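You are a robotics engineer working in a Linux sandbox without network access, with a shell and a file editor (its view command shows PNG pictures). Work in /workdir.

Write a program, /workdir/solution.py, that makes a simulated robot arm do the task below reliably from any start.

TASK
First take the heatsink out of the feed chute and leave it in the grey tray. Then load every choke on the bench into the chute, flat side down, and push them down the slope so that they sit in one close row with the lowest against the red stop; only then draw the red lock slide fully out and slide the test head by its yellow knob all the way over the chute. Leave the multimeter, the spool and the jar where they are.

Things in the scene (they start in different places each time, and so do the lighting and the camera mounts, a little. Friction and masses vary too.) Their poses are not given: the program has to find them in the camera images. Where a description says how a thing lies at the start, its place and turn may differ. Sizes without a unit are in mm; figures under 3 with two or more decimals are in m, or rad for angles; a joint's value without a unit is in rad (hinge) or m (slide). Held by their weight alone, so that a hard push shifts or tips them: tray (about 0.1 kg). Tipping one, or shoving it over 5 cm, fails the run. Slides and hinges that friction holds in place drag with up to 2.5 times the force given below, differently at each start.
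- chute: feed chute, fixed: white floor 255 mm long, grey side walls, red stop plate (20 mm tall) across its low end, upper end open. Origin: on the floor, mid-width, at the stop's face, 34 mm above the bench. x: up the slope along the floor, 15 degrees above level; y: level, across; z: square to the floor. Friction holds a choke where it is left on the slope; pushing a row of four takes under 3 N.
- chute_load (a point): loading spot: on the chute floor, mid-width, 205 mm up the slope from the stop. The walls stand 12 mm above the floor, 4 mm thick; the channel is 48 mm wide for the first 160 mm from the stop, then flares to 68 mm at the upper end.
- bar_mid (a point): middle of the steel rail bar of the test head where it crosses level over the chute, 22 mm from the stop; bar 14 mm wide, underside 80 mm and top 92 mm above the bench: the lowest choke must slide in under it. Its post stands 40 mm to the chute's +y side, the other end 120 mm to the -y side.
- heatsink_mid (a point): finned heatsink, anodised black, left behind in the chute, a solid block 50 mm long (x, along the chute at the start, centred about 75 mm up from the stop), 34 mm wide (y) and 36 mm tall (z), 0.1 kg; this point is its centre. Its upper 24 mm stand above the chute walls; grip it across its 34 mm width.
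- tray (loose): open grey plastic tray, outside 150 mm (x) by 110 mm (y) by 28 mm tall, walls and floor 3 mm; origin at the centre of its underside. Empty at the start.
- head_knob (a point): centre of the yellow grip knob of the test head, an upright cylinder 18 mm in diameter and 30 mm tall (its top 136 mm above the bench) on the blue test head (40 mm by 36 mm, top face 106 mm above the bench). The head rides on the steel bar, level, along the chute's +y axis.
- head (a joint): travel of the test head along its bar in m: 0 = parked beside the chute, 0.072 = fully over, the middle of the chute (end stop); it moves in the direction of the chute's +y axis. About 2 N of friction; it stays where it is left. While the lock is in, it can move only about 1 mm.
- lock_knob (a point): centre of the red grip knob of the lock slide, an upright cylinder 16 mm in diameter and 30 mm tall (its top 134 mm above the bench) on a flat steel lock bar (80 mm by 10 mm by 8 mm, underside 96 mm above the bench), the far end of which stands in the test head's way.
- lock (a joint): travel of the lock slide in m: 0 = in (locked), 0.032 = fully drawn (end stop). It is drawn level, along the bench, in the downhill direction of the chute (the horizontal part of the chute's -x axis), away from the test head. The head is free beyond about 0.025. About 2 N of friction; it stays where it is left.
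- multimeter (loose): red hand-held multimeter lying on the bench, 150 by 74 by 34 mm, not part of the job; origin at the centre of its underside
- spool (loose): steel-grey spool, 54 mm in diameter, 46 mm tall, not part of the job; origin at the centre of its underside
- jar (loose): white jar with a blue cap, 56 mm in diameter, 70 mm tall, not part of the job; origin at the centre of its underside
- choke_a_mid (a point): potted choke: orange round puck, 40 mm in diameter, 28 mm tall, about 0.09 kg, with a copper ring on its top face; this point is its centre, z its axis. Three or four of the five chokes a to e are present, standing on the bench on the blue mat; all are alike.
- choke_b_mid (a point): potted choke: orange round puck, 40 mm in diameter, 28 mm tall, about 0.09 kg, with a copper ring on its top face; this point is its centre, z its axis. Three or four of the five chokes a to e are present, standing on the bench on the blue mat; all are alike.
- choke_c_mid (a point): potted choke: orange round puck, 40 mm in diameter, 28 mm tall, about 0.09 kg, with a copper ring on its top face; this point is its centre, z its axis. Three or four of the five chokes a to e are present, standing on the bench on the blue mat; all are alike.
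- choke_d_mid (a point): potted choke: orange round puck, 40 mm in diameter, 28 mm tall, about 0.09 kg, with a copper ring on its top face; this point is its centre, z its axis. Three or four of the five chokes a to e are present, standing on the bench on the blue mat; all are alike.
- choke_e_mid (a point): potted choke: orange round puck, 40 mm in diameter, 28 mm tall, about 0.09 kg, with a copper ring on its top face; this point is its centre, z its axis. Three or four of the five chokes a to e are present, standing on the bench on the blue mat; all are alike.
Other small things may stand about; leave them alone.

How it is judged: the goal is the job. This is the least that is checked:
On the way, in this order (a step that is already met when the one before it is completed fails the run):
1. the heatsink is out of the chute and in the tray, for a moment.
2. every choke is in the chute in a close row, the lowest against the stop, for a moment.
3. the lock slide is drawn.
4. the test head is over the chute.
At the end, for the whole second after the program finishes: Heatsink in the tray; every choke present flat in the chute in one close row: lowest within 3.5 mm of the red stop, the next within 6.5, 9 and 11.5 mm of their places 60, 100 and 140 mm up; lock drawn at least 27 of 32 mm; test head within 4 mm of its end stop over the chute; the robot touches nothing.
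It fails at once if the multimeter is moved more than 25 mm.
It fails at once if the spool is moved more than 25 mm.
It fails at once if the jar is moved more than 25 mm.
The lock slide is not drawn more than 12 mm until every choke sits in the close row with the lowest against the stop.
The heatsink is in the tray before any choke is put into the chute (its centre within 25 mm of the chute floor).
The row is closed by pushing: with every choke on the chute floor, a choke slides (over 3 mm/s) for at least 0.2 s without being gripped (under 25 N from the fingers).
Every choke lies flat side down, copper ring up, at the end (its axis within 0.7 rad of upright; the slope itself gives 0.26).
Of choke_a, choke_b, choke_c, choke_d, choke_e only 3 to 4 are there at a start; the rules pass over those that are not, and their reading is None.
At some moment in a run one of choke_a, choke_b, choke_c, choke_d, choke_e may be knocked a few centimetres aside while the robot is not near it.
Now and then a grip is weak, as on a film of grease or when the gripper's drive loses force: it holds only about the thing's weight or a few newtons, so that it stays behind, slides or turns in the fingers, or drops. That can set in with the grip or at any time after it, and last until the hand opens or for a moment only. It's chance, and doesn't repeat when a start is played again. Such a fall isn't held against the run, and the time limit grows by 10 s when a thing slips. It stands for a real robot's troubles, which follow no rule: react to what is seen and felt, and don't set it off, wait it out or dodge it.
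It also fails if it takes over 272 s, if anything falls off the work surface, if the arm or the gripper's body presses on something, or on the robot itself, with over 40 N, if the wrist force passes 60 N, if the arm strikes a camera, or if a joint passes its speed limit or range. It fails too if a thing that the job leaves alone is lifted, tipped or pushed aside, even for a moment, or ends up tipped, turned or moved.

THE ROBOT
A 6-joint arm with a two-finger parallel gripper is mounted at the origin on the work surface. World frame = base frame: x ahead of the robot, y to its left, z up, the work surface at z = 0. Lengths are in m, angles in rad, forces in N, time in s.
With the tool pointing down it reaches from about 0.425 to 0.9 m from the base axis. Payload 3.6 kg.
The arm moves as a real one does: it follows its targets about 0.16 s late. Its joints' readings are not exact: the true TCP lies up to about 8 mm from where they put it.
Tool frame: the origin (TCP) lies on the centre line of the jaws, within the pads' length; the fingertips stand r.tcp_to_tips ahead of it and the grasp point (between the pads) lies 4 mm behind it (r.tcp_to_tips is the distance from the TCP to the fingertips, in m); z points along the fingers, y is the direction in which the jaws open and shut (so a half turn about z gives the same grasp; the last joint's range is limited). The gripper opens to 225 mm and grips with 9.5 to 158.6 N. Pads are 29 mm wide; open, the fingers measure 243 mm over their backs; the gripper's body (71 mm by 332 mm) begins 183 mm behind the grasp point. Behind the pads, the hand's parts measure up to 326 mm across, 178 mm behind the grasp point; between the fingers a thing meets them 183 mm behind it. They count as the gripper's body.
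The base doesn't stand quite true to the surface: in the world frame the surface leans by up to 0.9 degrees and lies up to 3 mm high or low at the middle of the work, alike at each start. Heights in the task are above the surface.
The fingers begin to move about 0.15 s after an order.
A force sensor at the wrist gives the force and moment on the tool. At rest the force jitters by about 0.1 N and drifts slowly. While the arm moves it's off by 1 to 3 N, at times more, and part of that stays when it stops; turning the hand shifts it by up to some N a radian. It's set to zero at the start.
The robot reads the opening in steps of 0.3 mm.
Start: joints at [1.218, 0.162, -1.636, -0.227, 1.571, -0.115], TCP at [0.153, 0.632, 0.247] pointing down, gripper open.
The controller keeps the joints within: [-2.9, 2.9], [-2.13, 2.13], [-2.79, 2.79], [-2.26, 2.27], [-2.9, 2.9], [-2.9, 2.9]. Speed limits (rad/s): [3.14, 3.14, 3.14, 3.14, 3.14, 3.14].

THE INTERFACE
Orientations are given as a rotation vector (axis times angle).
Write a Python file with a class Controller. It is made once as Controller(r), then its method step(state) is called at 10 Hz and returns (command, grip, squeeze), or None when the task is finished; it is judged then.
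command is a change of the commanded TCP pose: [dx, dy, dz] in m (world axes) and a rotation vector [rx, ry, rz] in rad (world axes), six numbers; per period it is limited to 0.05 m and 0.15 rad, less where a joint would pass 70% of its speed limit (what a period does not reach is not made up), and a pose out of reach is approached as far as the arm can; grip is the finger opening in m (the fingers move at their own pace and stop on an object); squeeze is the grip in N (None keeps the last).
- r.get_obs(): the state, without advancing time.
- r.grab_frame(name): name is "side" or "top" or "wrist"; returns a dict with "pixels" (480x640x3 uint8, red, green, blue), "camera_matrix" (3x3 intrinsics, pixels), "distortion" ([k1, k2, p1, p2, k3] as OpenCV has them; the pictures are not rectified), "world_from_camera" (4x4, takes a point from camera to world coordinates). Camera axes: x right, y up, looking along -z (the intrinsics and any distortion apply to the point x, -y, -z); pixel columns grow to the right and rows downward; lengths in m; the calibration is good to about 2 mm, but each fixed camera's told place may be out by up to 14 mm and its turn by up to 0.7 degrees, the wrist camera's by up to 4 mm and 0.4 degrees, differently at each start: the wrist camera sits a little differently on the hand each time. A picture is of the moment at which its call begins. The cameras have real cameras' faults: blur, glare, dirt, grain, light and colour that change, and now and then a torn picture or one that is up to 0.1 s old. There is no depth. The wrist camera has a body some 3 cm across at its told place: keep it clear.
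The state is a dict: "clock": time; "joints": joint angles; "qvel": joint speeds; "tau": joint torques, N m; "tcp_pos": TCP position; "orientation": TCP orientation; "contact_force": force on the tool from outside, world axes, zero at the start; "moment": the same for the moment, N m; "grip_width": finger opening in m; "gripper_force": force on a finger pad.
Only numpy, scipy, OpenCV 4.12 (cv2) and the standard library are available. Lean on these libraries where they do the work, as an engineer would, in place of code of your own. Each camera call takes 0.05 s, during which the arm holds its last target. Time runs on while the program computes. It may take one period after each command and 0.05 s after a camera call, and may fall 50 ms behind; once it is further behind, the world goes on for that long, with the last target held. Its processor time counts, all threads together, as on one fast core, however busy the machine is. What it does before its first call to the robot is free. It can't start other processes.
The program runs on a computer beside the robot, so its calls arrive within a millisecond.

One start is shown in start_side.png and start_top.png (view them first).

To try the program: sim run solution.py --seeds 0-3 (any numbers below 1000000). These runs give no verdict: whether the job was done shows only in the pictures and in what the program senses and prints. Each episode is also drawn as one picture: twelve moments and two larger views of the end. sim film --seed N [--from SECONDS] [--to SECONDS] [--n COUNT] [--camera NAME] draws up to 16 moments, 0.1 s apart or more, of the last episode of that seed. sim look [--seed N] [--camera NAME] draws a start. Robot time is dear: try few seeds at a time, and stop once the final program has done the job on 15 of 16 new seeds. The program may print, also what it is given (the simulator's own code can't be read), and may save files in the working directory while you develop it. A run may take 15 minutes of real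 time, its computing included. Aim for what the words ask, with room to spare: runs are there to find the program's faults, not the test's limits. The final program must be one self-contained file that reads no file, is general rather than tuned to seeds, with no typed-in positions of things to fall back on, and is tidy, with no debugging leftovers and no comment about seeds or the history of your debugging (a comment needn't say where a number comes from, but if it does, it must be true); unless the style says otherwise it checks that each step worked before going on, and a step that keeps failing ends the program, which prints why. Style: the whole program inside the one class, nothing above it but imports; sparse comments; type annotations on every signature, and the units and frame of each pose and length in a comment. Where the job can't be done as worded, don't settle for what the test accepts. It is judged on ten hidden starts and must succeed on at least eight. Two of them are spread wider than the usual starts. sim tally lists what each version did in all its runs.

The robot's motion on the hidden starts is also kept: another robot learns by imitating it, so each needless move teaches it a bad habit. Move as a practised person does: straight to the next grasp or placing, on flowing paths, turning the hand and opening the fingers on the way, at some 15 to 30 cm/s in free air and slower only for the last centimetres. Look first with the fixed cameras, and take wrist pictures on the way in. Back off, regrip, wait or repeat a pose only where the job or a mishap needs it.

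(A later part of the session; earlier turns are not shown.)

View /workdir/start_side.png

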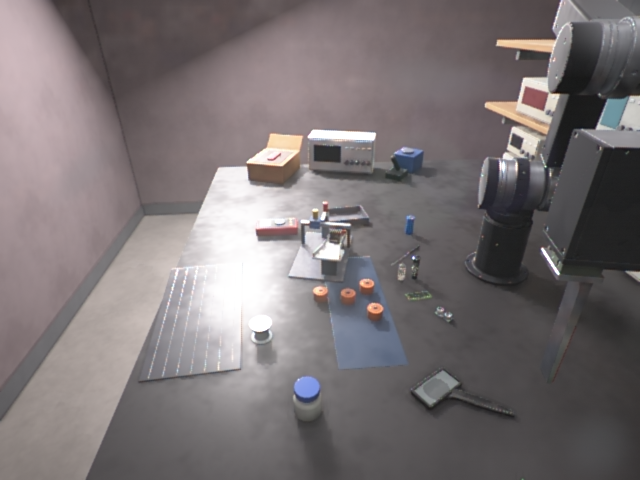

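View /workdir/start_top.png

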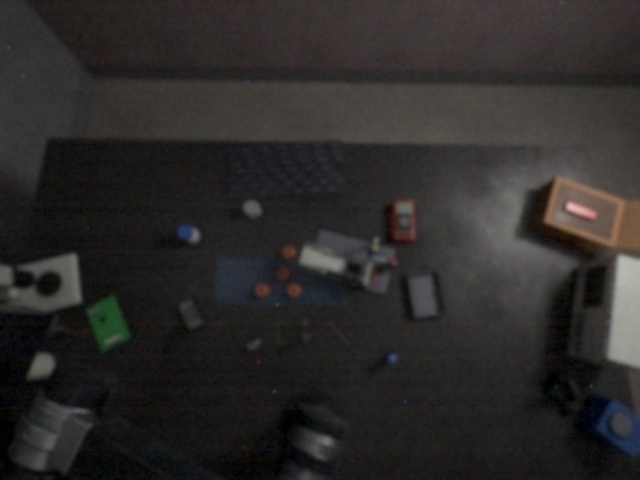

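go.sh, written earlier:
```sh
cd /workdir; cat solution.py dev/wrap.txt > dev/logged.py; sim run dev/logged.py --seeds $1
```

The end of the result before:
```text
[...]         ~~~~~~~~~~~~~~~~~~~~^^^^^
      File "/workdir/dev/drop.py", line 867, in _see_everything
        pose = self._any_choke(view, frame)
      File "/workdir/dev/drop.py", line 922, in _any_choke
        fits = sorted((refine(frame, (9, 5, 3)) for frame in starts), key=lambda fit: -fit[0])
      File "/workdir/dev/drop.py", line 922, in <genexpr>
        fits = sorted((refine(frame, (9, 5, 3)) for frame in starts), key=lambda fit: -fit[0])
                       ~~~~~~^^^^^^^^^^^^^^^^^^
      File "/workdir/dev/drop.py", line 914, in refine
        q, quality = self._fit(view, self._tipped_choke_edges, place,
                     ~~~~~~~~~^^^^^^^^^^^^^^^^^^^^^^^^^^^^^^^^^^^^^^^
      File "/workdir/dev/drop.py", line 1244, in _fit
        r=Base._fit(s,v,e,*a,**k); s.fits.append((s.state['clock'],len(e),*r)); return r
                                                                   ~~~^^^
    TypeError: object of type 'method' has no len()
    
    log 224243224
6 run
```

```bash
cd /workdir; cat -n solution.py | sed -n 1,620p
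```

```bash
cd /workdir; cat dev/wrap.txt; cat dev/drop.txt; cat dev/go.sh; cat dev/show.py; cat dev/replay.py; sim tally; ls dev data | head -100
```

```text
     1	from collections.abc import Callable, Generator
     2	from itertools import product
     3	from types import SimpleNamespace
     4	from typing import Any
     5	
     6	import cv2
     7	import numpy as np
     8	from scipy.ndimage import gaussian_filter1d
     9	from scipy.spatial import cKDTree
    10	from scipy.spatial.transform import Rotation
    11	
    12	
    13	class Controller:
    14	    """Clears and loads the feed chute, then draws the lock and slides the test head over.
    15	
    16	    Lengths are in m, angles in rad, forces in N; a pose is a 4x4 matrix. Frames:
    17	      world    the robot's base frame; meant wherever no other is named
    18	      tool     origin at the TCP, z along the fingers, y along the jaws' travel
    19	      fixture  origin on the bench under the stop's face, x level and uphill, z up
    20	      chute    origin on the floor at the stop's face, x up the slope, z square to the floor
    21	      choke    origin at the centre of its underside, z along its axis
    22	    """
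    23	
    24	    SLOPE = np.radians(15)
    25	    CHOKE_R, CHOKE_H = 0.020, 0.028
    26	    PITCH, LAST_SLOT = 0.048, 0.226         # chute x: spacing and highest place of loaded chokes
    27	    TIP_HEIGHT = 0.0148                     # choke z of the fingertips: clears the chute's walls
    28	    PAD = 0.0145                            # tool x: half the pads' width
    29	    LOCK = (-0.0410, -0.0480, 0.134)        # fixture frame: top of the red knob, lock in
    30	    HEAD = (0.0212, -0.0720, 0.136)         # fixture frame: top of the yellow knob, head parked
    31	    SPEED, ACCEL, TURN_RATE = 0.28, 0.7, 1.0
    32	    LEAN = (-0.004, 0.012, 0.0)             # rotation vector of the bench as the wrist camera sees it
    33	    BENCH_GRADE = (-0.006, -0.0135)         # its dz/dx and dz/dy by touch, in the arm's readings
    34	    RANGE_GAIN = 1.0103                     # camera-to-TCP distance: by touch over by the pads' image
    35	    TRIES = 5
    36	    GREY, RED, BLUE, AMBER = (0.33, 0.33, 0.33), (1, -1, 0), (-1, 0, 1), (0.7, 0.3, -1)
    37	
    38	    def __init__(self, r: Any) -> None:
    39	        cv2.setNumThreads(1)
    40	        self.r = r
    41	        self.tips = r.tcp_to_tips
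    42	        self.slope = self._pose((0, 0, 0.034), (0, -self.SLOPE, 0))  # chute in the fixture frame
    43	        self.down = self._pose((0, 0, 0), (np.pi, 0, 0))  # tool pointing down in a z-up frame
    44	        self.fixture_edges = self._fixture_edges()
    45	        self.rims = np.vstack([self._circle(self.CHOKE_R, z, 32) for z in (0, self.CHOKE_H)])
    46	        self.choke_edges = self._edges(self.rims[33:], self.AMBER, drop=self.CHOKE_H)
    47	        self.hole_edges = self._edges(self._circle(0.0058, self.CHOKE_H, 18)[::-1], (1, 0.2, -0.4), drop=0)
    48	        self.camera_fix = np.eye(4)         # true wrist camera in the frame of the told one
    49	        self.fixture = np.eye(4)
    50	        self.fixture_var = np.inf           # m^2; infinite until the wrist camera has seen it
    51	        self.levelled = False               # its height and lean are settled
    52	        self.tray = np.eye(4)
    53	        self.clutter = np.zeros((0, 2))     # xy of whatever else stands on the bench
    54	        self.chokes: list[np.ndarray] = []  # undersides of the chokes on the bench
    55	        self.row: list[float] = []          # chute x of the chokes in the chute
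    56	        self.askew: list[np.ndarray] = []   # poses of chokes that are tipped, perched or upside down
    57	        self.total = 3
    58	        self.state: dict = {}
    59	        self.home = self.sent = self.goal = np.eye(4)  # TCP pose: first, last commanded, wanted
    60	        self.grip, self.squeeze = 0.225, 20.0
    61	        self.no_force = np.zeros(3)         # the force reading when nothing touches the hand
    62	        self.job = self._job()
    63	
    64	    def step(self, state: dict) -> tuple[np.ndarray, float, float] | None:
    65	        self.state = state
    66	        try:
    67	            next(self.job)
    68	        except StopIteration:
    69	            return None
    70	        except RuntimeError as error:
    71	            print(f"Giving up at {state['clock']:.1f} s: {error}")
    72	            return None
    73	        change = self._difference(self.goal, self.sent)
    74	        change /= max(1, np.linalg.norm(change[:3]) / 0.045, np.linalg.norm(change[3:]) / 0.14)
    75	        self.sent = self._shifted(self.sent, change)
    76	        return change, self.grip, self.squeeze
    77	
    78	    # ---- The job ----
    79	
    80	    def _job(self) -> Generator:
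    81	        self.home = self.sent = self.goal = self._hand(self.state)
    82	        self._survey()
    83	        yield from self._clear_heatsink()
    84	        yield from self._fill_chute()
    85	        yield from self._work_slide("lock", self.LOCK, 0.008, self.RED, (-1, 0, 0), 0.032)
    86	        yield from self._work_slide("head", self.HEAD, 0.009, self.AMBER, (0, 1, 0), 0.072)
    87	        yield from self._move(self._shifted(self.goal, (0, 0, 0.04, 0, 0, 0)))
    88	        self._say("done")
    89	
    90	    def _say(self, text: str) -> None:
    91	        print(f"{self.state['clock']:5.1f} s  {text}")
    92	
    93	    def _clear_heatsink(self) -> Generator:
    94	        in_channel = True
    95	        for attempt in range(self.TRIES + 2):
    96	            if in_channel:
    97	                held = yield from self._pick_from_channel(attempt == 0)
    98	            else:
    99	                spot = yield from self._search_heatsink(self.goal[:3, 3])
   100	                if (abs(self._apply(np.linalg.inv(self.tray), spot[:3, 3])[:2]) < (0.055, 0.035)).all():
   101	                    break
   102	                held = yield from self._pick_heatsink(spot)
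   103	            if held is not None and (yield from self._carry_to_tray(held)):
   104	                break
   105	            self._say("missed the heatsink" if held is None else "the heatsink slipped")
   106	            self.grip = 0.06
   107	            x, y, z = self._apply(np.linalg.inv(self.fixture @ self.slope), self.state["tcp_pos"])
   108	            in_channel = (held is not None or attempt == 0) and x > 0.05 and abs(y) < 0.012 and z < 0.06
   109	            if in_channel:
   110	                yield from self._wait(8, lambda: self.state["grip_width"] > 0.035)
   111	        else:
   112	            raise RuntimeError("the heatsink could not be brought to the tray")
   113	        self._say("heatsink in the tray")
   114	
   115	    def _pick_from_channel(self, from_start: bool) -> Generator:
   116	        """Grips the heatsink in the chute; returns its underside's pose in the tool frame, or None."""
   117	        aim = SimpleNamespace(x=0.075)      # chute x of its centre
   118	
   119	        def grasp() -> np.ndarray:
   120	            return self._in_chute(aim.x, 0.017 + self.tips)
   121	
   122	        def track(left: float) -> np.ndarray | None:
   123	            view = self._look("wrist")
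   124	            seen = left < 0.22 and self._see_fixture(view)
   125	            self._see_chokes(view)
   126	            if seen and left < 0.12:
   127	                aim.x = self._heatsink_in_chute(view)
   128	            return grasp() if np.isfinite(self.fixture_var) else None
   129	
   130	        self.grip = 0.060
   131	        if from_start:
   132	            via = [self._apply(self.fixture, (0.30, 0.03, 0.21)), self._in_chute(aim.x, 0.125)[:3, 3]]
   133	        else:
   134	            via = [self._in_chute(aim.x, 0.07)[:3, 3]]
   135	        if not (yield from self._move(grasp(), via, slow=0.015, limit=10, track=track, watch=0.45)):
   136	            return None
   137	        if not (yield from self._close(0.034, 16, self._see_fixture)):
   138	            return None
   139	        self.levelled = True
   140	        return np.linalg.inv(self.goal) @ self.fixture @ self.slope @ self._pose((aim.x, 0, 0))
   141	
   142	    def _search_heatsink(self, lost: np.ndarray) -> Generator:
   143	        """Looks for the heatsink around the point where it was lost; returns its underside's pose."""
   144	        for x, y in ((0, 0), (-0.06, 0.07), (0.08, 0), (-0.06, -0.07), (-0.14, 0)):
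   145	            near = lost + self.fixture[:3, :3] @ (x, y, 0)
   146	            view = yield from self._hover(near, 0.18)
   147	            score, spot = self._find_heatsink(view, near)
   148	            if score > 1:
   149	                return spot
   150	        raise RuntimeError("the dropped heatsink cannot be found")
   151	
   152	    def _pick_heatsink(self, spot: np.ndarray) -> Generator:
   153	        """Grips the heatsink wherever it fell; returns as _pick_from_channel."""
   154	        options = []
   155	        for quarter in range(4):
   156	            opening = 0.076 if quarter % 2 else 0.058
   157	            hand = spot @ self._pose((0, 0, 0.019 + self.tips), (0, 0, quarter * np.pi / 2)) @ self.down
   158	            turn = abs(self._wrap(self._yaw(hand) - self._yaw(self.fixture) + 0.5))
   159	            cost = self._crowding(self._apply(hand, self._fingers(opening)), spot[:3, 3])
   160	            options.append((cost + 0.2 * turn + quarter % 2 + self._strain(hand), opening, hand))
   161	        _, self.grip, hand = min(options, key=lambda option: option[0])
   162	        if not (yield from self._move(hand, self._route(hand, 0.01), slow=0.04, creep=0.025, limit=6)):
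   163	            return None
   164	        if not (yield from self._close(None, 16)):
   165	            return None
   166	        return self._pose((0, 0, 0.019 + self.tips)) @ self.down
   167	
   168	    def _carry_to_tray(self, held: np.ndarray) -> Generator:
   169	        """held: the heatsink's underside in the tool frame."""
   170	        width, turn = self.state["grip_width"], self._yaw(self.goal) - self._yaw(self.tray)
   171	
   172	        def target() -> np.ndarray:
   173	            return self.tray @ self._pose((0, 0, 0.003), (0, 0, turn)) @ np.linalg.inv(held)
   174	
   175	        def track(left: float) -> np.ndarray:
   176	            view = self._look("wrist")
   177	            self._see_tray(view)
   178	            self._see_chokes(view)
   179	            return target()
   180	
   181	        yield from self._move(target(), self._route(target(), 0.03), ease=0.012, settle=2, limit=6,
   182	                              holding=width, track=track, watch=0.2)
   183	        if not self._holds(width):
   184	            return False
   185	        arrived = np.linalg.norm(self.state["tcp_pos"] - target()[:3, 3]) < 0.012
   186	        yield from self._open(width + 0.02)
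   187	        return arrived
   188	
   189	    def _fill_chute(self) -> Generator:
   190	        mishaps = 0
   191	        while mishaps <= 2 * self.TRIES:
   192	            known = len(self.row) + len(self.askew) + len(self.chokes)
   193	            self.total = min(4, max(self.total, known))
   194	            room = self.LAST_SLOT - self.PITCH * (self.total - len(self.row))
   195	            if self.askew:
   196	                yield from self._stand_up()
   197	                worked = False
   198	            elif len(self.row) >= self.total:
   199	                worked = yield from self._push_row(None)
   200	                if worked:
   201	                    self._say("row closed")
   202	                    return
   203	            elif self.row and max(self.row) > room + 0.012:
   204	                worked = yield from self._push_row(room - 0.008)
   205	            elif self.chokes:
   206	                held = yield from self._pick_choke()
   207	                worked = held is not None and (yield from self._place_choke(held))
   208	            else:
   209	                worked = False
   210	            if not worked:
   211	                mishaps += 1
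   212	                yield from self._take_stock()
   213	        raise RuntimeError("the chokes could not all be brought into a close row")
   214	
   215	    def _pick_choke(self) -> Generator:
   216	        """Returns the gripped choke's pose in the tool frame, or None."""
   217	        plans = [(*self._choose_grasp(spot), spot) for spot in self.chokes]
   218	        _, turn, lean, spot = min(
   219	            plans, key=lambda p: p[0] + 3 * np.linalg.norm(p[3] - self.goal[:3, 3]))
   220	        aim = SimpleNamespace(spot=spot, turn=turn, lean=lean, seen=False)
   221	
   222	        def grasp() -> np.ndarray:
   223	            return self._choke_grasp(aim.spot, aim.turn, aim.lean)
   224	
   225	        def find(view: SimpleNamespace) -> None:
   226	            near = [c for c in self._see_chokes(view) if np.linalg.norm(c - aim.spot) < 0.08]
   227	            if near:
   228	                now = min(near, key=lambda c: np.linalg.norm(c - aim.spot))
   229	                aim.spot, aim.seen = now, True
   230	
   231	        def track(left: float) -> np.ndarray | None:
   232	            before = aim.spot
   233	            find(self._look("wrist"))
   234	            if np.linalg.norm(aim.spot - before) > 0.015 and left > 0.06:
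   235	                _, aim.turn, aim.lean = self._choose_grasp(aim.spot)
   236	            self.grip = 0.062
   237	            return grasp() if aim.seen else None
   238	
   239	        if not (yield from self._move(grasp(), self._route(grasp(), 0.01), track=track,
   240	                                      watch=0.2, limit=10)):
   241	            self._say("the way to a choke is blocked, or it is gone")
   242	            return None
   243	        if not (yield from self._close(2 * self.CHOKE_R, 14, find)):
   244	            self._say("missed a choke")
   245	            return None
   246	        self.chokes = [c for c in self.chokes if np.linalg.norm(c - aim.spot) > 0.03]
   247	        held = np.linalg.inv(self.goal) @ self._on_bench(aim.spot, aim.turn)
   248	        held[1, 3] = 0
   249	        return held
   250	
   251	    def _stand_up(self) -> Generator:
   252	        """Carries an askew choke to a clear place on the bench and sets it down with the hand
   253	        leaning, so that it falls ring up; one that is upside down needs this twice."""
   254	        self.grip = 0.062
   255	        self._see_everything((yield from self._hover(self._centre(self.askew[0]), 0.17)))
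   256	        if not self.askew:
   257	            return
   258	        choke = min(self.askew, key=lambda pose: np.linalg.norm(self._centre(pose) - self.goal[:3, 3]))
   259	        self.askew = [pose for pose in self.askew if pose is not choke]
   260	        self._say(f"a choke lies tipped by {np.degrees(np.arccos(choke[2, 2])):.0f} degrees")
   261	        grasp, release = self._plan_stand_up(choke)
   262	        if not (yield from self._move(grasp, self._route(grasp, 0.012), slow=0.035, creep=0.025, limit=6)):
< truncated lines 263-407 >
...e
   408	
   409	    def _choke_grasp(self, spot: np.ndarray, turn: float, lean: float) -> np.ndarray:
   410	        """TCP pose for the choke at spot; however the hand leans, the pads end at TIP_HEIGHT."""
   411	        corner = np.sign(lean) * min(self.PAD, 0.005 + self.PAD * (1 - abs(lean) / 0.45) ** 2)
   412	        lowest = self._pose((corner, 0, self.TIP_HEIGHT), (0, lean, 0))
   413	        tool = self._pose((-np.sign(lean) * self.PAD, 0, self.tips), (np.pi, 0, 0))
   414	        return self._on_bench(spot, turn) @ lowest @ tool
   415	
   416	    def _choose_grasp(self, spot: np.ndarray) -> tuple[float, float, float]:
   417	        """Returns cost, turn and lean of the least awkward grasp that has room."""
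   418	        fingers, rim = self._fingers(0.062), spot + self._circle(self.CHOKE_R, 0.02, 8)
   419	        options = product(np.radians(np.arange(-105, 91, 15)), (0, 0.2, 0.35, 0.5, -0.25))
   420	        best = (np.inf, 0.0, 0.0)
   421	        for cost, turn, lean in sorted((0.5 * abs(t) + 3 * abs(n), t, n) for t, n in options):
   422	            if cost >= best[0]:
   423	                break
   424	            hand = self._choke_grasp(spot, turn, lean)
   425	            way_out = rim - np.arange(0.024, 0.13, 0.012)[:, None, None] * hand[:3, 2]
   426	            cost += self._strain(hand) + self._crowding(np.vstack([self._apply(hand, fingers), *way_out]), spot)
   427	            best = min(best, (cost, turn, lean))
   428	        return best
   429	
   430	    def _plan_stand_up(self, choke: np.ndarray) -> tuple[np.ndarray, np.ndarray]:
   431	        """TCP poses at which to grip an askew choke and to let it go."""
   432	        centre = self._centre(choke)
   433	        floor, wall = (self.fixture @ self.slope, 0.017) if self._over_chute(centre) else (self.fixture, 0.011)
   434	        x, y, z = self._apply(np.linalg.inv(floor), centre)
   435	        place, away = self._clear_place(centre)
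   436	        options = []
   437	        for turn, lean in product(np.radians(np.arange(0, 360, 10)), (0, 0.45, -0.45)):
   438	            tips = (x, y, max(z - 0.006, wall + self.PAD * abs(np.sin(lean))))
   439	            grasp = (floor @ self._pose(tips, (0, 0, turn)) @ self._pose((0, 0, 0), (0, lean, 0))
   440	                     @ self._pose((0, 0, self.tips)) @ self.down)
   441	            held = np.linalg.inv(grasp) @ choke
   442	            along, across, back = held[:3, 2] * (1, 1, -1)
   443	            if 0.35 < abs(across) < 0.96:
   444	                continue
   445	            tilt = np.arctan2(along, back)
   446	            undo = np.clip(-tilt, -0.95, 0.95) * (abs(across) < 0.5)
   447	            yaw = self._yaw(grasp) + self._wrap(away + np.pi * (undo < 0) - self._yaw(grasp)) * (abs(undo) > 0.3)
   448	            release = self._pose(place, (0, 0, yaw)) @ self._pose((0, 0, 0), (0, undo, 0)) @ self.down
   449	            points = np.vstack([self._apply(held, self.rims), self._fingers(0.04)]) @ release[:3, :3].T
   450	            release[2, 3] += 0.002 - points[:, 2].min()
   451	            left = 3 if abs(across) > 0.5 else 3 * max(0, abs(tilt + undo) - 0.6) + 6 * abs(across)
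   452	            twist = abs(self._wrap(self._yaw(grasp) - np.arctan2(centre[1], centre[0]))
   453	                        + yaw - self._yaw(grasp))
   454	            cost = (left + abs(lean) + 0.1 * abs(self._wrap(turn)) + 20 * (twist > 2.4) + self._strain(grasp)
   455	                    + self._crowding(self._apply(grasp, self._fingers(0.062)), centre))
   456	            options.append((cost, grasp, release))
   457	        return min(options, key=lambda option: option[0])[1:]
   458	
   459	    def _clear_place(self, near: np.ndarray) -> tuple[np.ndarray, float]:
   460	        """A clear place on the bench close to near, and the heading, square to the arm's reach
   461	        and away from the fixture, in which the hand can lean there."""
   462	        middle = self._apply(self.fixture, (0.1, 0, 0))
   463	        body = [(-0.036, y, -z) for y in np.linspace(-0.17, 0.17, 7) for z in (0.18, 0.25)]
   464	        options = []
   465	        for bearing, reach in product(np.arange(-0.8, 0.81, 0.05), (0.5, 0.55, 0.6)):
   466	            place = self._on_bench(reach * np.array((np.cos(bearing), np.sin(bearing), 0)), 0)[:3, 3]
   467	            away = bearing + np.pi / 2 * np.sign(bearing - np.arctan2(middle[1], middle[0]))
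   468	            hand = self._pose(place + (0, 0, 0.02), (0, 0, away)) @ self._pose((0, 0, 0), (0, 0.95, 0)) @ self.down
   469	            points = np.vstack([self._apply(hand, [*self._fingers(0.07), *body]), place,
   470	                                place + self._circle(0.055, 0.004, 10)])
   471	            options.append((self._crowding(points, near + 1) + 3 * np.linalg.norm(place - near), place, away))
   472	        return min(options, key=lambda option: option[0])[1:]
   473	
   474	    def _fingers(self, opening: float) -> np.ndarray:
   475	        """Points on the lower part of the open fingers, in the tool frame."""
   476	        return np.array([(x, side * (opening / 2 + y), self.tips - z) for x in (-self.PAD, 0, self.PAD)
   477	                         for side in (-1, 1) for y in (0, 0.01) for z in np.arange(0, 0.13, 0.012)])
   478	
   479	    def _strain(self, hand: np.ndarray) -> float:
   480	        """Cost of a TCP pose that pulls the wrist in too close or twists it near its limit."""
   481	        wrist = self._apply(hand, (0, 0, -0.4))
   482	        twist = self._wrap(np.arctan2(wrist[1], wrist[0]) - 0.14 - self._yaw(hand))
   483	        pulled_in = np.hypot(*wrist[:2]) < min(0.4, np.hypot(*hand[:2, 3]) - 0.02)
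   484	        return 50.0 * (abs(twist) > 2.7 or pulled_in)
   485	
   486	    def _crowding(self, points: np.ndarray, but: np.ndarray) -> float:
   487	        """Cost of the points coming close to things on the bench, other than the one at but."""
   488	        chute = self.fixture @ self.slope
   489	        boxes = [(chute, (-0.007, -0.028, -0.03), (0.16, 0.028, 0.012)),
   490	                 (chute, (-0.007, -0.028, 0), (0, 0.028, 0.02)),
   491	                 (chute, (0.158, -0.041, -0.006), (0.255, 0.041, 0.012)),
   492	                 (self.fixture, (-0.061, -0.12, -0.01), (0.219, 0.046, 0.005)),
   493	                 (self.fixture, (0.013, -0.12, 0), (0.029, 0.046, 0.092)),
   494	                 (self.fixture, (-0.062, -0.092, 0), (0.042, -0.036, 0.136)),
   495	                 (self.tray, (-0.077, -0.057, 0), (0.077, 0.057, 0.028))]
   496	        room = []
   497	        for frame, low, high in boxes:
   498	            local = self._apply(np.linalg.inv(frame), points)
   499	            room.append(np.maximum(low - local, local - high).max(1).min())
   500	        chokes = [*map(self._pose, self.chokes), *self.askew, *(chute @ self._pose((x, 0, 0)) for x in self.row)]
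   501	        for choke in chokes:
   502	            if np.linalg.norm((self._centre(choke) - but)[:2]) > 0.02:
   503	                x, y, z = self._apply(np.linalg.inv(choke), points).T
   504	                room.append(np.maximum(np.hypot(x, y) - self.CHOKE_R,
   505	                                       abs(z - self.CHOKE_H / 2) - self.CHOKE_H / 2).min())
   506	        if len(self.clutter):
   507	            gap = cKDTree(self.clutter).query(points[:, :2])[0]
   508	            room.append(np.maximum(0.5 * gap - 0.002, points[:, 2] - 0.07).min())
   509	        return sum((max(0, 0.008 - gap) / 0.004) ** 2 for gap in room)
   510	
   511	    def _route(self, target: np.ndarray, hang: float, up: np.ndarray | None = None) -> list:
   512	        """Two corner points, above the start and above target, high enough for a load that
   513	        reaches hang below the TCP. The way out is along the fingers; the way in is along
   514	        the fingers too unless up is given."""
   515	        ends = [(self.goal[:3, 3], -self.goal[:3, 2]),
   516	                (target[:3, 3], -target[:3, 2] if up is None else up)]
   517	        line = np.linspace(ends[0][0], ends[1][0], 40)
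   518	        x, y, _ = self._apply(np.linalg.inv(self.fixture), line).T
   519	        tops = np.full(len(line), 0.05)
   520	        if len(self.clutter):
   521	            tops[cKDTree(self.clutter).query(line[:, :2])[0] < 0.06] = 0.075
   522	        chute = (x > -0.04) & (x < 0.29) & (abs(y) < 0.085)
   523	        tops[chute] = np.clip(0.07 + 0.27 * x[chute], 0.092, 0.125)
   524	        tops[(x > -0.11) & (x < 0.055) & (y > -0.14) & (y < -0.004)] = 0.136
   525	        level = tops.max() + hang + 0.02 + self.fixture[2, 3]
   526	        return [p + d * max(0.045 * (p[2] < level), (level - p[2]) / d[2], 0) for p, d in ends]
   527	
   528	    # ---- Motion ----
   529	
   530	    def _move(self, target: np.ndarray, via: list | tuple = (), speed: float = SPEED,
   531	              ease: float = 0.008, slow: float = 0.01, creep: float = 0.05, settle: int = 1,
   532	              limit: float = 20.0, axis: np.ndarray | None = None, holding: float | None = None,
   533	              track: Callable[[float], np.ndarray | None] | None = None,
   534	              watch: float = 0.0) -> Generator:
   535	        """Flows through the corner points via to the TCP pose target: gently for the first ease
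   536	        metres, at speed creep for the last slow metres, then allows settle periods to arrive.
   537	        Within watch of the end, track(way left) gives the target as now seen, or None if unseen.
   538	        Returns False if stopped short: by a force over limit (along axis, if given), by the loss
   539	        of a thing that is holding wide, or because the target was never seen."""
   540	        points, along, turned, times = self._plan(target, via, speed, ease, slow, creep)
   541	        start = self.goal
   542	        turn = self._difference(target, start)[3:]
   543	        wanted, shift = np.zeros(6), np.zeros(6)
   544	        loaded = np.linalg.norm(self.state["contact_force"] - self.no_force)
   545	        clock, done, seen, held_up, last_look = 0.0, 0.0, track is None, 0, -np.inf
   546	        while settle > 0:
   547	            left, period = along[-1] - done, 0.1
   548	            due = self.state["clock"] - last_look > 0.3
   549	            in_sight = 0.01 < left < watch and done > min(0.04, along[-1] / 3)
   550	            if track and due and (in_sight or held_up and not seen):
   551	                last_look, period = self.state["clock"], 0.13
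   552	                now = track(left)
   553	                if now is not None:
   554	                    wanted, seen = self._difference(now, target), True
   555	            gap = wanted - shift
   556	            size = np.linalg.norm(gap * (1, 1, 1, 0.15, 0.15, 0.15))
   557	            shift += gap * min(0.55, 0.015 / (size + 1e-9))
   558	            if left < 0.05 and (not seen or size > 0.004 + 0.25 * left):
   559	                held_up += 1
   560	                if held_up > 25:
   561	                    return False
   562	            else:
   563	                clock += period
   564	            done = np.interp(clock, times, along)
   565	            position = [np.interp(done, along, values) for values in points.T]
   566	            pose = self._shifted(start, (*(position - start[:3, 3]),
   567	                                         *(turn * np.interp(done, along, turned))))
   568	            self.goal = self._shifted(pose, shift)
   569	            settle -= clock >= times[-1]
   570	            yield
   571	            if holding and not self._holds(holding):
   572	                return False
   573	            force = self.state["contact_force"] - self.no_force
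   574	            arriving = np.linalg.norm(target[:3, 3] + shift[:3] - self.state["tcp_pos"]) < slow + 0.008
   575	            felt = np.linalg.norm(force) if axis is None else -force @ axis
   576	            loaded = min(loaded, np.linalg.norm(force))
   577	            too_hard = felt > (limit if arriving else max(limit, 20)) or np.linalg.norm(force) > 42
   578	            if too_hard and np.linalg.norm(force) > loaded + 2:
   579	                self.goal = self._hand(self.state)
   580	                return False
   581	        return True
   582	
   583	    def _plan(self, target: np.ndarray, via: list | tuple, speed: float, ease: float, slow: float,
   584	              creep: float) -> tuple[np.ndarray, np.ndarray, np.ndarray, np.ndarray]:
   585	        """Returns the path's points, their distance along it, share of the turn made, and time."""
   586	        corners = [self.goal[:3, 3]]
   587	        for point in via:
   588	            if min(np.linalg.norm(point - end) for end in (corners[-1], target[:3, 3])) > 0.003:
   589	                corners.append(point)
   590	        corners.append(target[:3, 3] + 1e-6)
   591	        path = [corners[0]]
   592	        u = np.linspace(0, 1, 14)[:, None]
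   593	        for a, b, c in zip(corners, corners[1:], corners[2:]):
   594	            p, q = (b + (e - b) * min(0.5, 0.06 / np.linalg.norm(e - b)) for e in (a, c))
   595	            path.extend((1 - u) ** 2 * p + 2 * u * (1 - u) * b + u ** 2 * q)
   596	        path = np.array([*path, corners[-1]])
   597	        length = np.r_[0, np.cumsum(np.linalg.norm(np.diff(path, axis=0), axis=1))]
   598	        along = np.linspace(0, length[-1], 8 + int(length[-1] / 0.001))
   599	        points = np.stack([np.interp(along, length, axis) for axis in path.T], 1)
   600	        ds, margin = along[1], min(0.025, along[-1] / 4)
   601	        share = np.clip((along - margin) / (along[-1] - 2 * margin), 0, 1)
   602	        turned = share * share * (3 - 2 * share)
   603	        angle = np.linalg.norm(self._difference(target, self.goal)[3:])
   604	        heading = gaussian_filter1d(np.gradient(points, axis=0), 4, axis=0)
   605	        bend = np.linalg.norm(np.gradient(heading, axis=0), axis=1) / ds ** 2
   606	        v = np.minimum(np.sqrt(1.5 * self.ACCEL / (bend + 1e-9)),
   607	                       self.TURN_RATE * ds / (angle * np.gradient(turned) + 1e-12))
   608	        v = np.minimum(v, np.where(along > along[-1] - slow, creep, speed))
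   609	        v = np.where(along < ease, np.minimum(v, 0.03 + 5 * along), v)
   610	        v[[0, -1]] = 0
   611	        reach = 2 * self.ACCEL * along
   612	        v = np.sqrt(np.minimum(np.minimum.accumulate(v * v - reach) + reach,
   613	                               np.minimum.accumulate((v * v + reach)[::-1])[::-1] - reach).clip(0))
   614	        return points, along, turned, np.r_[0, np.cumsum(2 * ds / (v[1:] + v[:-1]))]
   615	
   616	    def _withdraw(self, distance: float) -> Generator:
   617	        self.grip = 0.06
   618	        yield from self._move(self.goal @ self._pose((0, 0, -distance)), slow=0)
   619	
   620	    def _wait(self, periods: int, until: Callable[[], bool] = bool) -> Generator:
```

```text

Base=Controller
import pickle,time,os
class Rec:
    def __init__(s,r,c): s.r=r; s.c=c; s.tcp_to_tips=r.tcp_to_tips
    def get_obs(s): s.st=s.r.get_obs(); return s.st
    def grab_frame(s,n):
        f=s.r.grab_frame(n); c=s.c
        c.frames.append(dict(f,name=n,st=s.st,fixture=c.fixture.copy(),fix=c.camera_fix.copy(),tray=c.tray.copy(),row=list(c.row),chokes=[np.copy(x) for x in c.chokes])); return f
class Controller(Base):
    def __init__(s,r):
        s.frames=[]; s.log=[]; s.fits=[]; Base.__init__(s,Rec(r,s)); s.tag='%d'%(time.time()*1000%1e9)
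    def _say(s,t):
        if 'slip' in t: t+=' at %s g %s'%((s._apply(np.linalg.inv(s.fixture),s.state['tcp_pos'])*1e3).round(),[round(l['gripper_force']) for l in s.log[-12:]])
        if 'end stop' in t or 'row' in t: t+=' at %s'%((s._apply(np.linalg.inv(s.fixture@(s.slope if 'row' in t else np.eye(4))),s.state['tcp_pos'])*1e3).round(1))
        Base._say(s,t)
    def _see_everything(s,v):
        Base._see_everything(s,v); s.frames[-1]['tag']=[p.copy() for p in s.askew]; print('   %.1f row'%s.state['clock'],np.round(s.row,3),'askew',[(int(np.degrees(np.arccos(p[2,2]))),(s._apply(np.linalg.inv(s.fixture),s._centre(p))*1e3).round().tolist()) for p in s.askew],'bench',len(s.chokes))
    def _find_heatsink(s,v,n):
        r=Base._find_heatsink(s,v,n); s.frames[-1]['tag']=[]; print('   %.1f sink'%s.state['clock'],round(r[0],1),(s._apply(np.linalg.inv(s.fixture),r[1][:3,3])*1e3).round()); return r
    def _fit(s,v,e,*a,**k):
        r=Base._fit(s,v,e,*a,**k); s.fits.append((s.state['clock'],len(e),*r)); return r
    def step(s,st):
        t=time.process_time()
        try: o=Base.step(s,st)
        except Exception:
            import traceback; print(traceback.format_exc()); o=None
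        s.log.append(dict(st,goal=s.sent.copy(),fixture=s.fixture.copy(),grip=s.grip,cpu=time.process_time()-t))
        if np.linalg.norm(st['contact_force'])>35: pickle.dump((s.frames,s.log,s.fits),open('/workdir/data/r_%s.pkl'%s.tag,'wb')); print('log',s.tag,st['clock'],st['contact_force'])
        if o is None:
            pickle.dump((s.frames,s.log,s.fits),open('/workdir/data/r_%s.pkl'%s.tag,'wb')); print('log',s.tag)
        return o

B2=Controller
class Controller(B2):
    rng=np.random.default_rng(); plan=None; n=0
    def drop(s,gen,cond):
        s.cond=cond; r=yield from gen; s.cond=None; return r
    cond=None; force=0
    def step(s,st):
        o=B2.step(s,st)
        if s.cond and s.cond(s._apply(np.linalg.inv(s.fixture),st['tcp_pos'])): s.cond=None; s.force=4; print('forced drop %.1f'%st['clock'])
        if s.force and o is not None: s.force-=1; return o[0],.066,o[2]
        return o
    def _carry_to_tray(s,held):
        if s.plan is not None: return (yield from B2._carry_to_tray(s,held))
        s.plan=s.rng.integers(1,4); x=s.rng.uniform(-.06,.07)
        return (yield from s.drop(B2._carry_to_tray(s,held),lambda p:p[0]<x and p[2]>.09))
    def _place_choke(s,held):
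        s.n+=1; d=s.rng.uniform(.05,.16)
        return (yield from s.drop(B2._place_choke(s,held),(lambda p:np.hypot(p[0]-.17,p[1])<d and p[2]>.05) if s.n==s.plan else None))
cd /workdir; cat solution.py dev/wrap.txt > dev/logged.py; sim run dev/logged.py --seeds $1
from fake import *
F,L,Q=pickle.load(open('/workdir/data/r_%s.pkl'%sys.argv[1],'rb')); a,b=map(float,sys.argv[2:4])
c=Controller(Fake())
def f(x,p=1): return ' '.join('%6.*f'%(p,v) for v in x)
for l in L:
    if a<=l['clock']<=b:
        T=np.linalg.inv(l['fixture']@(c.slope if len(sys.argv)>4 else np.eye(4)))
        print('%5.2f'%l['clock'],'cmd',f(c._apply(T,l['goal'][:3,3])*1e3),'at',f(c._apply(T,l['tcp_pos'])*1e3),'F',f(T[:3,:3]@l['contact_force']),'w %.1f g %.1f'%(l['grip_width']*1e3,l['gripper_force']),'cpu %d'%(l['cpu']*1e3), *['|%d %s %.2f'%(q[1],np.round(q[2]*1e3,1),q[3]) for q in Q if q[0]==l['clock'] and q[1]>60][:2])
from fake import *
def setup(f):
    c=Controller(Fake()); c.fixture=f['fixture']; c.camera_fix=f['fix']; c.tray=f['tray']; c.row=f['row']; c.chokes=f['chokes']; c.fixture_var=1e-6
    return c,look(c,f)
def loadr(t): return pickle.load(open('/workdir/data/r_%s.pkl'%t,'rb'))
def sheet(F,name='pics/a.png',n=4,k=.75,crop=None):
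    ims=[]
    for f in F:
        im=norm(f['pixels']); 
        if f['name']=='wrist':
            c,v=setup(f); dots(im,c,v,c._apply(c.fixture,c.fixture_edges[::3,:3]))
            for s in c.chokes: dots(im,c,v,s[:3]+c._circle(.02,.028,10),(255,255,0))
        im=im[:390] if crop is None else im[crop[0]:crop[1],crop[2]:crop[3]]
        im=cv2.resize(im,None,fx=k,fy=k,interpolation=cv2.INTER_AREA if k<1 else 2); cv2.putText(im,'%.1f'%f['st']['clock'],(5,20),0,.7,(0,255,255),2); ims.append(im)
    ims+=[ims[0]*0]*(-len(ims)%n)
    cv2.imwrite('/workdir/'+name,np.vstack([np.hstack(ims[i:i+n]) for i in range(0,len(ims),n)]))
if __name__=='__main__':
    F,L,Q=loadr(sys.argv[1]); a,b=map(float,sys.argv[2:4]); sheet([f for f in F if a<=f['st']['clock']<=b][:20])
version 1, dev/probe.py: 1 runs, on seeds 0; peak wrist force 0 N, highest fall 0 mm, largest shift of a thing to be left alone 0 mm
version 2, dev/probe.py: 6 runs, on seeds 0-5; peak wrist force 5 N, highest fall 0 mm, largest shift of a thing to be left alone 0 mm
version 3, dev/logged.py: 2 runs, on seeds 0-1; peak wrist force 60 N, highest fall 15 mm, largest shift of a thing to be left alone 0 mm
version 4, dev/touch.py: 3 runs, on seeds 2-4; peak wrist force 61 N, highest fall 0 mm, largest shift of a thing to be left alone 0 mm
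version 5, dev/touch.py: 3 runs, on seeds 2-4; peak wrist force 63 N, highest fall 0 mm, largest shift of a thing to be left alone 0 mm
version 6, dev/touch.py: 2 runs, on seeds 4-5; peak wrist force 64 N, highest fall 0 mm, largest shift of a thing to be left alone 0 mm
version 7, dev/logged.py: 4 runs, on seeds 0-3; peak wrist force 46 N, highest fall 1 mm, largest shift of a thing to be left alone 0 mm
version 8, dev/logged.py: 8 runs, on seeds 1-8; peak wrist force 27 N, highest fall 0 mm, largest shift of a thing to be left alone 0 mm
version 9, dev/drop.py: 8 runs, on seeds 10-17; peak wrist force 60 N, highest fall 112 mm, largest shift of a thing to be left alone 6 mm
version 10, dev/drop.py: 6 runs, on seeds 18-23; peak wrist force 61 N, highest fall 110 mm, largest shift of a thing to be left alone 33 mm
The program as it stands hasn't run.
data:
drops.pkl
p_1799222349789.pkl
p_1799222350553.pkl
p_1799222350573.pkl
p_1799222351630.pkl
p_1799222360999.pkl
p_1799222361346.pkl
r_224211374.pkl
r_224211402.pkl
r_224211424.pkl
r_224211434.pkl
r_224233163.pkl
r_224243224.pkl
side
top

dev:
a.py
bundle.py
bundle2.py
common.py
drop.py
drop.txt
fake.py
go.sh
logged.py
mont.py
probe.py
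replay.py
show.py
touch.py
touch.txt
ttop.py
v1.py
vis.py
wrap.txt
```

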